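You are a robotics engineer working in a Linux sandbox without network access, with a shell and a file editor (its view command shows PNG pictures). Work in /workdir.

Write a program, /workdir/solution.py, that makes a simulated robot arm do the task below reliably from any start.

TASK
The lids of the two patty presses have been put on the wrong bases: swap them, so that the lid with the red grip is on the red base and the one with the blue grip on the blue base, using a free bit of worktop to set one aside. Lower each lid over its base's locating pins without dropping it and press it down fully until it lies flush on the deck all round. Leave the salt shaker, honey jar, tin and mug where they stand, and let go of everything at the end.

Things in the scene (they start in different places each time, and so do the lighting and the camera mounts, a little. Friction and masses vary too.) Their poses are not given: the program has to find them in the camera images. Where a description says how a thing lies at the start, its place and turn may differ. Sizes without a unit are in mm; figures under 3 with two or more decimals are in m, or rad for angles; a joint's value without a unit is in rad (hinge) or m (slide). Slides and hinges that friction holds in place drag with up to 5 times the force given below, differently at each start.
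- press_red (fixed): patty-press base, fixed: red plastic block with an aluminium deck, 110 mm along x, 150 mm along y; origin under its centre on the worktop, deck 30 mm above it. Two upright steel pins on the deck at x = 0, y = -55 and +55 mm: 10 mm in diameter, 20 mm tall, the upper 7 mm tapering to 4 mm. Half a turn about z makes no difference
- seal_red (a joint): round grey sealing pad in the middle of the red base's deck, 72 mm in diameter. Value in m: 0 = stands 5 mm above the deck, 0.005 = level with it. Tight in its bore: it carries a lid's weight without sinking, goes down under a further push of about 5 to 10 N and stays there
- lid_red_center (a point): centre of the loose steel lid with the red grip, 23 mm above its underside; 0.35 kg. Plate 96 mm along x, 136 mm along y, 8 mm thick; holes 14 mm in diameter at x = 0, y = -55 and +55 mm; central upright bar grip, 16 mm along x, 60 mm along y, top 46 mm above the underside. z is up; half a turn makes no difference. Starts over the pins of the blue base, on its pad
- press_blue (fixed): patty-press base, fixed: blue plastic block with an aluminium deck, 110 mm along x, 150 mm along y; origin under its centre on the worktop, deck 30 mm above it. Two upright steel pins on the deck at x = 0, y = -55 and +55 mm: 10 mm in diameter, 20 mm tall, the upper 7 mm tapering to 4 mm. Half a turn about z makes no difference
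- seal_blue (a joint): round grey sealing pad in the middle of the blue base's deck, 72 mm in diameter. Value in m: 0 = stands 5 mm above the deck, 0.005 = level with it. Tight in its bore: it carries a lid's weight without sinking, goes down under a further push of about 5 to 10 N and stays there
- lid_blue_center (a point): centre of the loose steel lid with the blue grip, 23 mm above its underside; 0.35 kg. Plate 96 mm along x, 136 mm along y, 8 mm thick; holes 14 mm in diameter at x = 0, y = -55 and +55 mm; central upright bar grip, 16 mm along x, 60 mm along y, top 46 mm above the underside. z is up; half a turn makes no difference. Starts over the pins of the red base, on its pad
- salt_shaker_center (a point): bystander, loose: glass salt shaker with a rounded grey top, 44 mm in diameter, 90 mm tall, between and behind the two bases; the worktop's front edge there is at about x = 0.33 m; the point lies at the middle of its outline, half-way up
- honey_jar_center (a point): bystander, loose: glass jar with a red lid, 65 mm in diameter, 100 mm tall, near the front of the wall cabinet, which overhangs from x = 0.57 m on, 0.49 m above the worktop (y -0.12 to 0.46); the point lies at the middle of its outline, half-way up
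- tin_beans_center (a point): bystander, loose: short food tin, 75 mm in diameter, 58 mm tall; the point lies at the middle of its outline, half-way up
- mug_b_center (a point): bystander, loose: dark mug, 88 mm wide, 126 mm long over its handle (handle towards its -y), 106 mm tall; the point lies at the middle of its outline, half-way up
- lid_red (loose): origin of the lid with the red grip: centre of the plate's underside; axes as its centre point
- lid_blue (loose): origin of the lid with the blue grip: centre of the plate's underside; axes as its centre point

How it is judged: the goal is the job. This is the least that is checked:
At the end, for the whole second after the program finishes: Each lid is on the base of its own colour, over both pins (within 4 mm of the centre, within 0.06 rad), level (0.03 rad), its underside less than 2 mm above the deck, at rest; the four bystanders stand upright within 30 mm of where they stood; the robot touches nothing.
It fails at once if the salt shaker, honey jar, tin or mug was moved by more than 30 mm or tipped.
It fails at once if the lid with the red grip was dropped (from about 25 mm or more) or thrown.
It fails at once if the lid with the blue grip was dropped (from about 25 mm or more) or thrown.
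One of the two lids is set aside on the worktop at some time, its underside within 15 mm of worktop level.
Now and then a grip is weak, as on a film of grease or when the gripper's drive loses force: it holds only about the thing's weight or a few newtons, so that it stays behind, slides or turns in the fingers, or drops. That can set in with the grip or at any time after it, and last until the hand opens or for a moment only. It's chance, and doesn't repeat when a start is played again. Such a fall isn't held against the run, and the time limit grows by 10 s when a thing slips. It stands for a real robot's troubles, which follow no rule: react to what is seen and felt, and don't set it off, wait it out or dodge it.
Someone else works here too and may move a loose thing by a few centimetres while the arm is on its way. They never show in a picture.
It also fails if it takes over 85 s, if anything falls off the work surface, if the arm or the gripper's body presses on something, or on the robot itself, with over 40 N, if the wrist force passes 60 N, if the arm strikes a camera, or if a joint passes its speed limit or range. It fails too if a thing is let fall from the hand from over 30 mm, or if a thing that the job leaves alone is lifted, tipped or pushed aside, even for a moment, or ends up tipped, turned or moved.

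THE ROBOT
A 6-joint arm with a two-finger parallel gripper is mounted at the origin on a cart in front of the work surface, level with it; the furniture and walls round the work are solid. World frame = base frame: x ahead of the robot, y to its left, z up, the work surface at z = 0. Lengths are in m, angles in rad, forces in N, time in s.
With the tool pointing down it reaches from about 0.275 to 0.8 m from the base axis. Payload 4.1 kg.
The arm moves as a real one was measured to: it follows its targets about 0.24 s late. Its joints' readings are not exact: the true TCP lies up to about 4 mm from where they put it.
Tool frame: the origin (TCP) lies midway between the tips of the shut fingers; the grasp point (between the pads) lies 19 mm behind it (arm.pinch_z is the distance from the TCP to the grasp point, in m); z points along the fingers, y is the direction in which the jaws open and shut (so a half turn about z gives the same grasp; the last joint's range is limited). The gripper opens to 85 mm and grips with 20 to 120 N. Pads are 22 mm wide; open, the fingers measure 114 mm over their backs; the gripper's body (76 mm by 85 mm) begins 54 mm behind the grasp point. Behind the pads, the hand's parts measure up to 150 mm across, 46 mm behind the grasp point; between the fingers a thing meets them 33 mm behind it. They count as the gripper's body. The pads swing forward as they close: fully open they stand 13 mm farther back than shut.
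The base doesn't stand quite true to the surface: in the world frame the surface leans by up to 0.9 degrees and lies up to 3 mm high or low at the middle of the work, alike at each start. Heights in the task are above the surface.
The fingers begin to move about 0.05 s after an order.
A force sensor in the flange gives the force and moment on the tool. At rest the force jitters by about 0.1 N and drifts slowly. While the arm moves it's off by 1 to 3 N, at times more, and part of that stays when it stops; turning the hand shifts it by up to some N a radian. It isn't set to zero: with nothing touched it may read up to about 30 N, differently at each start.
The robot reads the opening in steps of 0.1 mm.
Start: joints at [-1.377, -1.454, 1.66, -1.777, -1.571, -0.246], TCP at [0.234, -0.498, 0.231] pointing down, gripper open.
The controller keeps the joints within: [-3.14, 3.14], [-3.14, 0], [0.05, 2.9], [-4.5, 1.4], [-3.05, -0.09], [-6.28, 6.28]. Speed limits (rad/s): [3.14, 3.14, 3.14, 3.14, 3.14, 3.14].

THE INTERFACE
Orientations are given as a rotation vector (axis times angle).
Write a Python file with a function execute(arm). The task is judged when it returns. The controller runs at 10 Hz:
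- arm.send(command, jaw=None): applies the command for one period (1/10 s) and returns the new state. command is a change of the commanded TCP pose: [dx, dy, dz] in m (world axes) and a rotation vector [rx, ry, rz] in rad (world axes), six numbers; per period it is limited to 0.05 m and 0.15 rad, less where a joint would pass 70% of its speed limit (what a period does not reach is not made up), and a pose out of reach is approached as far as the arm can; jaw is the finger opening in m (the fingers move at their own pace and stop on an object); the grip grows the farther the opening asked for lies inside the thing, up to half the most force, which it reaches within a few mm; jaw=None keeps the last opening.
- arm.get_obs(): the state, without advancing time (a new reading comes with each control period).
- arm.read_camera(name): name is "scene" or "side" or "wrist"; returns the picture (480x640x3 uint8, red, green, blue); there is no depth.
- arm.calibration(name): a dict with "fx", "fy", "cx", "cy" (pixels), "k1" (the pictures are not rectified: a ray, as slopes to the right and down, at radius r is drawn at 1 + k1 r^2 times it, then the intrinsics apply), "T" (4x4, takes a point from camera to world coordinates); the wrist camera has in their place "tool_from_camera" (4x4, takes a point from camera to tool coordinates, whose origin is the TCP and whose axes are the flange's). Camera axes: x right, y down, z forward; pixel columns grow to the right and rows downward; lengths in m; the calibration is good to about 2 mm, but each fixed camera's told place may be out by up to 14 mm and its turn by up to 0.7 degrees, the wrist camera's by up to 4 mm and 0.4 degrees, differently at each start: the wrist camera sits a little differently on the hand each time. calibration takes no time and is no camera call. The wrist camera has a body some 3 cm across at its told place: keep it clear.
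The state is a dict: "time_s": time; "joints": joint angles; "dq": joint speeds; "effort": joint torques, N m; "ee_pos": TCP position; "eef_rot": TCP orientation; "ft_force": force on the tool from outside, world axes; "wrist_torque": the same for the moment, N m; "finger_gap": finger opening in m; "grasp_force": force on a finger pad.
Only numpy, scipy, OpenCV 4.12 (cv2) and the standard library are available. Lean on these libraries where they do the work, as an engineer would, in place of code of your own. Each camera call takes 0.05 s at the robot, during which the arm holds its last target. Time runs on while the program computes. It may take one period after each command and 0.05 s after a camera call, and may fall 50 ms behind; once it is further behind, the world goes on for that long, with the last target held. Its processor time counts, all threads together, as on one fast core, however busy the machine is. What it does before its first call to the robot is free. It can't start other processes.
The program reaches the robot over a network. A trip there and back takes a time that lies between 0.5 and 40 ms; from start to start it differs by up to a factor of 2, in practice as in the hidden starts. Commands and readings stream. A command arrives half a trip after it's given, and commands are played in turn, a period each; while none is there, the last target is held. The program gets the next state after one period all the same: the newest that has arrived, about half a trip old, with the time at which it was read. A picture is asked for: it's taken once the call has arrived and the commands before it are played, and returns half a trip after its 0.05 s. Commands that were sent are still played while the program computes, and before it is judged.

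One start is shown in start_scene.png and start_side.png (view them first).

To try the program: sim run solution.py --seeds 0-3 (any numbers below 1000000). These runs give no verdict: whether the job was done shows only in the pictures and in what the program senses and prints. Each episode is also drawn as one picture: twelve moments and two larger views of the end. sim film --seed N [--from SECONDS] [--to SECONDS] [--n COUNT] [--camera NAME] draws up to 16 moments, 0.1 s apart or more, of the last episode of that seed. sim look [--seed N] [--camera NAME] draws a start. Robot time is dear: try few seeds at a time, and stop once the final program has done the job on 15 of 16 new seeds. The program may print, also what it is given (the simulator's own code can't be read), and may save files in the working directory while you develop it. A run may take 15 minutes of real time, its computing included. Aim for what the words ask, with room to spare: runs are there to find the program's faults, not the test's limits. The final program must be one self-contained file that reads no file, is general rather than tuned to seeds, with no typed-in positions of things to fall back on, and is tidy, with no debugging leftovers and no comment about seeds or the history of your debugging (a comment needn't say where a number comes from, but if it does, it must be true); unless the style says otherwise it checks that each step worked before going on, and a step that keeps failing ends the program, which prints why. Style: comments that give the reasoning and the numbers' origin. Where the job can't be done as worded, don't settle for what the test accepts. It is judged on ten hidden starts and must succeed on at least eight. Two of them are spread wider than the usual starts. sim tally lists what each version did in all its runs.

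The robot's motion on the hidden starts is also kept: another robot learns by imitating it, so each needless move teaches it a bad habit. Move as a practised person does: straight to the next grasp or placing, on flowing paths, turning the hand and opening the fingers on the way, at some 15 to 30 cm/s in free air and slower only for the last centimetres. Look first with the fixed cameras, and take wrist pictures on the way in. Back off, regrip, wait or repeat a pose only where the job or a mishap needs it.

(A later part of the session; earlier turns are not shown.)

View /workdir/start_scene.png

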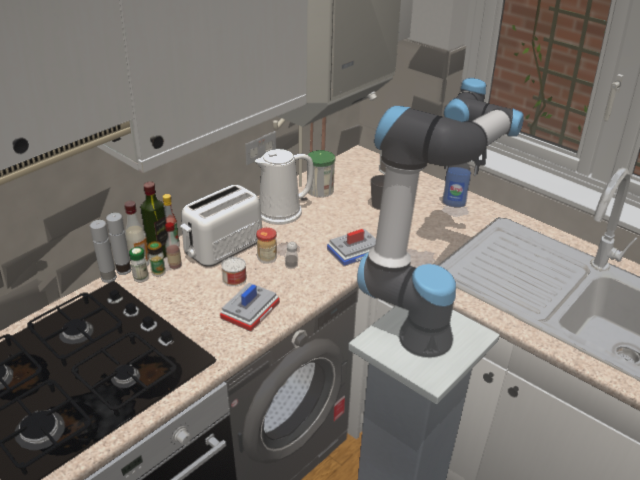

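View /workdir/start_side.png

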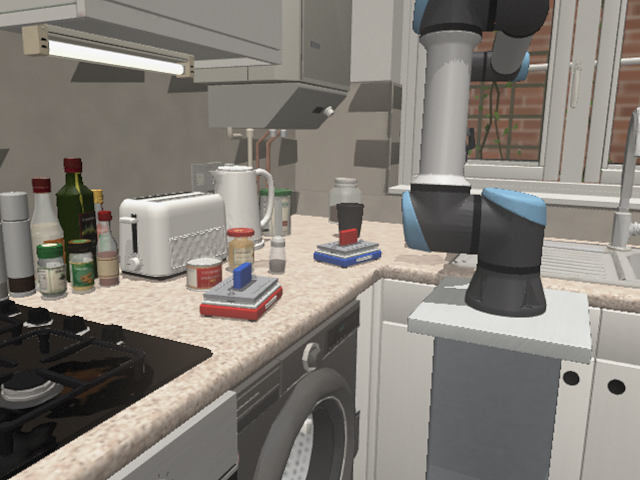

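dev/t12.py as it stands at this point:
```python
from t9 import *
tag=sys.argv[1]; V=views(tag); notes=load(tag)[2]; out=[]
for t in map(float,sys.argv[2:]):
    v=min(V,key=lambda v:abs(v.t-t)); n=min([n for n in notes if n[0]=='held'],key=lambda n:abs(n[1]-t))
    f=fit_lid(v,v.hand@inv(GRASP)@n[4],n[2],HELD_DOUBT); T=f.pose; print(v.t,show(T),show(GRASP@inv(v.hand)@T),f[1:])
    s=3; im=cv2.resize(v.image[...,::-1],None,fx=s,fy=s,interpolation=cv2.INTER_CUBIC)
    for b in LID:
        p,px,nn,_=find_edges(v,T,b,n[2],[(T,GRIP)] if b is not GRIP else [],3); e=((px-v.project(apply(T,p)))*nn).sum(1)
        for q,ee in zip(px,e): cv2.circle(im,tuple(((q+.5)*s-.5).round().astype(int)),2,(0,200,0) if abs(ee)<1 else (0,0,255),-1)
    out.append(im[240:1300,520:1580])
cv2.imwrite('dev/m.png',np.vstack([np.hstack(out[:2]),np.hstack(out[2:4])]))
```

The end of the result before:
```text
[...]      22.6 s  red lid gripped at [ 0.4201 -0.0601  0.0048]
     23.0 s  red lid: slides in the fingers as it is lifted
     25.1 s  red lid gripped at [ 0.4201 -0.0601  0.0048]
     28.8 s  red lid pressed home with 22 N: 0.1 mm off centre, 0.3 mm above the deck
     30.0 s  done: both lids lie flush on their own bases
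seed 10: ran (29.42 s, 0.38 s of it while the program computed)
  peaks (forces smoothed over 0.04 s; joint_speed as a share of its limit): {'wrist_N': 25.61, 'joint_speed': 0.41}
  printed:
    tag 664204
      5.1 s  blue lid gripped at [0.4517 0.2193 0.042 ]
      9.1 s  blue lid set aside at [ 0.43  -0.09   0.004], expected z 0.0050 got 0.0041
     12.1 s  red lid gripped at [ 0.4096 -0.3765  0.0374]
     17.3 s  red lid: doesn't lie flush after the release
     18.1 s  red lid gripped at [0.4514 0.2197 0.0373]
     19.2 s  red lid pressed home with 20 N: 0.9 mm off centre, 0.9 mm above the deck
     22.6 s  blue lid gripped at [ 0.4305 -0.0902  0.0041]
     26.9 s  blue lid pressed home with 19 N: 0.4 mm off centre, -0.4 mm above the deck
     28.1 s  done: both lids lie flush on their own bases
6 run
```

```bash
cd /workdir; python3 dev/an.py t 632650 21.2 24.5; python3 dev/t12.py 632650 11.1 21.0 23.3 29;  python3 dev/an.py t 615062 11.7 13.7; python3 dev/an.py t 615062 22.5 24
```

View /workdir/dev/m.png

```text
21.25 [ 460.2 -200.1   49. ] [ 460.1 -199.9   52.5] v 33 F[-0.9  1.7 -2.9] gap 15.2 58
21.32       held blue True [-0.1  0.3 -0.9  0.1  0.3 -0.1] 
21.42 [ 460.2 -200.1   47.8] [ 460.4 -200.1   50.2] v 14 F[-2.6  3.3  8.9] gap 15.2 60
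21.52 [ 460.2 -200.1   46.6] [ 460.5 -200.2   49.6] v  7 F[-3.1  3.2  9. ] gap 15.2 60
21.62 [ 460.2 -200.1   45.4] [ 460.5 -200.3   48.6] v 10 F[-3.3  3.2  8.9] gap 15.2 60
21.72 [ 460.2 -200.1   44.6] [ 460.5 -200.2   47.6] v 11 F[-3.4  3.4  9.7] gap 15.2 60
21.82 [ 460.2 -200.    44.6] [ 460.5 -200.2   46.5] v 10 F[-2.7  3.4  9.8] gap 15.2 60
21.92 [ 460.1 -200.    44.6] [ 460.5 -200.2   45.8] v  7 F[-3.   2.8  9.5] gap 15.2 60
22.02 [ 460.1 -200.    44.4] [ 460.5 -200.2   45.4] v  4 F[-3.2  2.5 11.3] gap 15.2 60
22.12 [ 460.1 -200.    44. ] [ 460.5 -200.3   45.3] v  1 F[-4.4  2.7 14.3] gap 15.2 61
22.22 [ 460.1 -200.    43.9] [ 460.6 -200.4   45.3] v  1 F[-4.9  3.2 18.2] gap 15.2 61
22.29       held blue True [ 0.1  0.3  1.4  0.8  0.1 -0.1] 
22.39 [ 460.  -200.    43.9] [ 460.7 -200.5   45.2] v  1 F[-5.1  4.4 22.2] gap 15.2 62
22.49 [ 460.  -200.    43.8] [ 460.8 -200.5   45.2] v  0 F[-5.3  4.4 23.6] gap 15.2 62
22.56       held blue True [ 0.1  0.2  1.5  1.9  0.7 -0.5] 
22.66 [ 459.9 -199.9   43.7] [ 460.8 -200.5   45.2] v  0 F[-5.2  4.7 24.9] gap 15.2 62
22.76 [ 459.9 -199.9   43.5] [ 460.8 -200.5   45.2] v  0 F[-5.7  5.  26.5] gap 15.2 63
22.86 [ 459.8 -199.9   43.5] [ 460.8 -200.5   45.2] v  0 F[-5.5  5.  28.2] gap 15.2 63
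22.96 [ 459.8 -199.8   43.5] [ 460.8 -200.5   45.2] v  0 F[-5.8  5.1 29.6] gap 15.2 63
23.03       held blue True [-0.1  0.3  1.6  1.1  0.6 -0.2] 
23.13 [ 459.7 -199.8   43.4] [ 460.8 -200.5   45.2] v  0 F[-5.1  4.9 30.2] gap 15.2 63
23.23 [ 459.7 -199.8   43.4] [ 460.8 -200.5   45.2] v  0 F[-5.2  4.7 30.5] gap 15.2 63
23.33 [ 459.6 -199.7   43.3] [ 460.8 -200.5   45.2] v  0 F[-5.5  4.9 31.1] gap 15.2 63
23.43 [ 459.6 -199.7   43.2] [ 460.8 -200.5   45.1] v  0 F[-5.1  4.8 31.8] gap 15.2 63
23.53 [ 459.6 -199.7   43.1] [ 460.8 -200.5   45.1] v  0 F[-5.1  4.8 32.5] gap 15.2 63
23.63 [ 459.5 -199.7   43.1] [ 460.8 -200.5   45.1] v  0 F[-5.   4.5 33.3] gap 15.2 64
23.73 [ 459.5 -199.6   43. ] [ 460.8 -200.5   45.1] v  0 F[-4.8  4.8 34.2] gap 15.2 64
23.83 [ 459.4 -199.6   42.9] [ 460.8 -200.5   45.1] v  0 F[-4.9  4.9 35.2] gap 15.2 64
23.90       held blue True [-0.1  0.3  1.6  0.8  0.6 -0.1] 
24.00 [ 459.4 -199.6   42.9] [ 460.8 -200.5   45.1] v  0 F[-5.   4.8 36.7] gap 15.2 64
24.10 [ 459.3 -199.5   42.9] [ 460.8 -200.5   45.1] v  0 F[-4.9  4.8 37.3] gap 15.2 64
24.20 [ 459.3 -199.5   42.8] [ 460.8 -200.5   45.1] v  0 F[-4.7  4.7 37.7] gap 15.2 64
24.30 [ 459.3 -199.5   42.7] [ 460.8 -200.5   45.1] v  0 F[-4.4  4.6 38.2] gap 15.2 64
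24.40 [ 459.2 -199.4   42.7] [ 460.8 -200.5   45.1] v  0 F[-4.3  4.7 38.8] gap 15.2 64
24.50 [ 459.2 -199.4   42.6] [ 460.8 -200.5   45.1] v  0 F[-4.5  4.8 39.5] gap 15.2 64
11.05 [ 460.2 -201.4   37.5    0.     1.    -9.6] [-0.1  0.2 -0.7  0.1  0.2 -0.1] (98, np.float64(0.8596491228070176), array([0., 0., 0.]))
21.05 [ 460.2 -199.    52.    -0.     0.8   -9.1] [-0.   0.3 -0.6  0.   0.1 -0.1] (102, np.float64(0.8793103448275862), array([0., 0., 0.]))
23.0333 [ 460.7 -200.2   34.5    0.5    0.9   -9.1] [-0.1  0.4  1.3  0.7  0.5 -0.1] (94, np.float64(0.831858407079646), array([0., 0., 0.]))
29.9167 [ 460.4 -199.9   34.8    1.     1.    -9. ] [-0.3  0.5  1.8  1.3  0.9 -0. ] (88, np.float64(0.8148148148148148), array([0., 0., 0.]))
11.70 [ 352.6 -304.5   49.7] [ 352.7 -304.8   50.2] v  1 F[-1.8  0.   6.4] gap 15.2 62
11.78       held blue True [ 0.2 -0.5 -0.5 -0.1  0.1 -0. ] 
11.88 [ 352.6 -304.5   54.3] [ 352.7 -304.8   50.2] v  0 F[-1.3 -1.1  4.4] gap 15.2 62
11.97 [ 352.6 -304.5   65.7] [ 352.5 -304.4   50.8] v  8 F[-0.6 -1.5 -3.8] gap 15.5 40
12.07 [ 352.6 -304.    90.2] [ 352.4 -304.3   54.9] v 41 F[-0.5 -0.6 -4.2] gap 15.5 34
12.15       held blue True [ 0.  -1.1 -6.8 -0.5  0.3 -0. ] 
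12.25 [ 352.6 -304.    90.2] [ 352.8 -304.5   74.5] v112 F[ 0.2 -1.2 -3.1] gap 15.1 29
12.35 [ 352.6 -304.    90.2] [ 352.8 -304.4   82.6] v 81 F[ 0.2 -0.2 -2.3] gap 13.6 36
12.45 [ 352.6 -304.    90.2] [ 352.8 -304.2   86.8] v 42 F[-0.6 -0.3 -0.5] gap 0.6 0
12.55 [ 352.6 -304.    90.2] [ 352.7 -304.1   88.7] v 19 F[-0.1 -1.3 -0.6] gap 0.0 0
12.65 [ 352.6 -304.    90.2] [ 352.6 -304.1   89.5] v  9 F[-0.2 -0.8 -0.8] gap 2.4 0
12.75 [ 352.6 -304.    90.2] [ 352.6 -304.    89.9] v  4 F[-0.2 -0.9 -0.6] gap 17.0 0
12.85 [ 352.6 -304.    90.2] [ 352.6 -304.    90.1] v  2 F[-0.5 -0.8 -0.7] gap 32.0 0
12.95 [ 352.6 -304.    90.2] [ 352.6 -304.    90.2] v  1 F[-0.4 -0.8 -0.5] gap 47.0 0
13.03       track blue True [ 350.3 -307.2   37.7   -0.1    0.6   19. ] [[-1.1 -1.5 -0.  50.8]]
13.12 [ 352.6 -304.    94.7] [ 352.6 -304.    90.2] v  0 F[-0.2 -1.1 -0.6] gap 50.0 0
13.22 [ 352.6 -304.   111.8] [ 352.6 -303.9   91.3] v 11 F[-0.5 -1.8 -1.6] gap 50.0 0
13.30       track blue True [ 350.2 -307.2   38.    -0.     0.7   18.9] [[-1.1 -1.5 -0.  50.8]]
13.40 [ 351.  -307.   104.3] [ 352.7 -304.2  102.1] v 62 F[-0.9 -0.5 -0.5] gap 50.0 0
13.50 [ 350.7 -307.1   80.8] [ 352.4 -305.   105.4] v 33 F[ 0.  -0.5 -0.2] gap 50.0 0
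13.57       track blue True [ 350.2 -307.4   37.2   -0.1    0.6   18.9] [[-1.1 -1.5 -0.  50.8]]
13.68 [ 350.5 -307.3   64.2] [ 351.4 -306.5   93. ] v 71 F[ 0.3 -0.5 -0.7] gap 50.0 0
22.52 [419.5 -59.4  16.2] [419.8 -59.7  16.5] v  2 F[-0.3 -1.4  3.3] gap 15.2 59
22.60       held red True [ 0.2 -0.5  0.4  0.3  0.1  0. ] 
22.70 [419.5 -59.4  20.8] [419.8 -59.6  16.5] v  0 F[ 1.1 -0.6 -0.4] gap 15.5 44
22.80 [419.5 -59.4  32.2] [419.5 -59.4  17.3] v  9 F[ 0.  -0.3 -1.8] gap 15.8 14
22.90 [419.4 -60.   58.6] [419.4 -59.4  21.5] v 42 F[-0.4  0.8 -2.8] gap 15.8 12
22.98       held red True [ 0.2 -0.8 -6.2  0.3  0.2  0. ] 
23.08 [419.4 -60.   58.6] [419.9 -60.   42.9] v117 F[-0.4 -0.7 -0.3] gap 15.6 11
23.18 [419.4 -60.   58.6] [419.9 -60.1  51. ] v 82 F[-0.7 -0.8 -0.3] gap 13.1 0
23.28 [419.4 -60.   58.6] [419.7 -60.1  55.1] v 41 F[-0.1  0.  -0.2] gap 0.2 0
23.38 [419.4 -60.   58.6] [419.5 -60.   57. ] v 19 F[ 0.   0.2 -1.1] gap 0.0 0
23.48 [419.4 -60.   58.6] [419.4 -60.   57.9] v  9 F[-0.2  0.3 -0.9] gap 2.4 0
23.58 [419.4 -60.   58.6] [419.4 -60.   58.3] v  4 F[ 0.2  0.  -0.9] gap 17.0 0
23.68 [419.4 -60.   58.6] [419.4 -60.   58.5] v  2 F[ 0.1  0.  -0.9] gap 32.0 0
23.78 [419.4 -60.   58.6] [419.4 -60.   58.5] v  1 F[-0.  -0.1 -1.2] gap 47.0 0
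23.87       track red True [419.8 -60.2   4.7  -0.1   0.5  28.3] [[-0.   0.9  0.3 93.1]]
23.97 [419.5 -60.   54.1] [419.4 -60.   58.5] v  0 F[-0.2 -0.3 -1.2] gap 50.0 0
```

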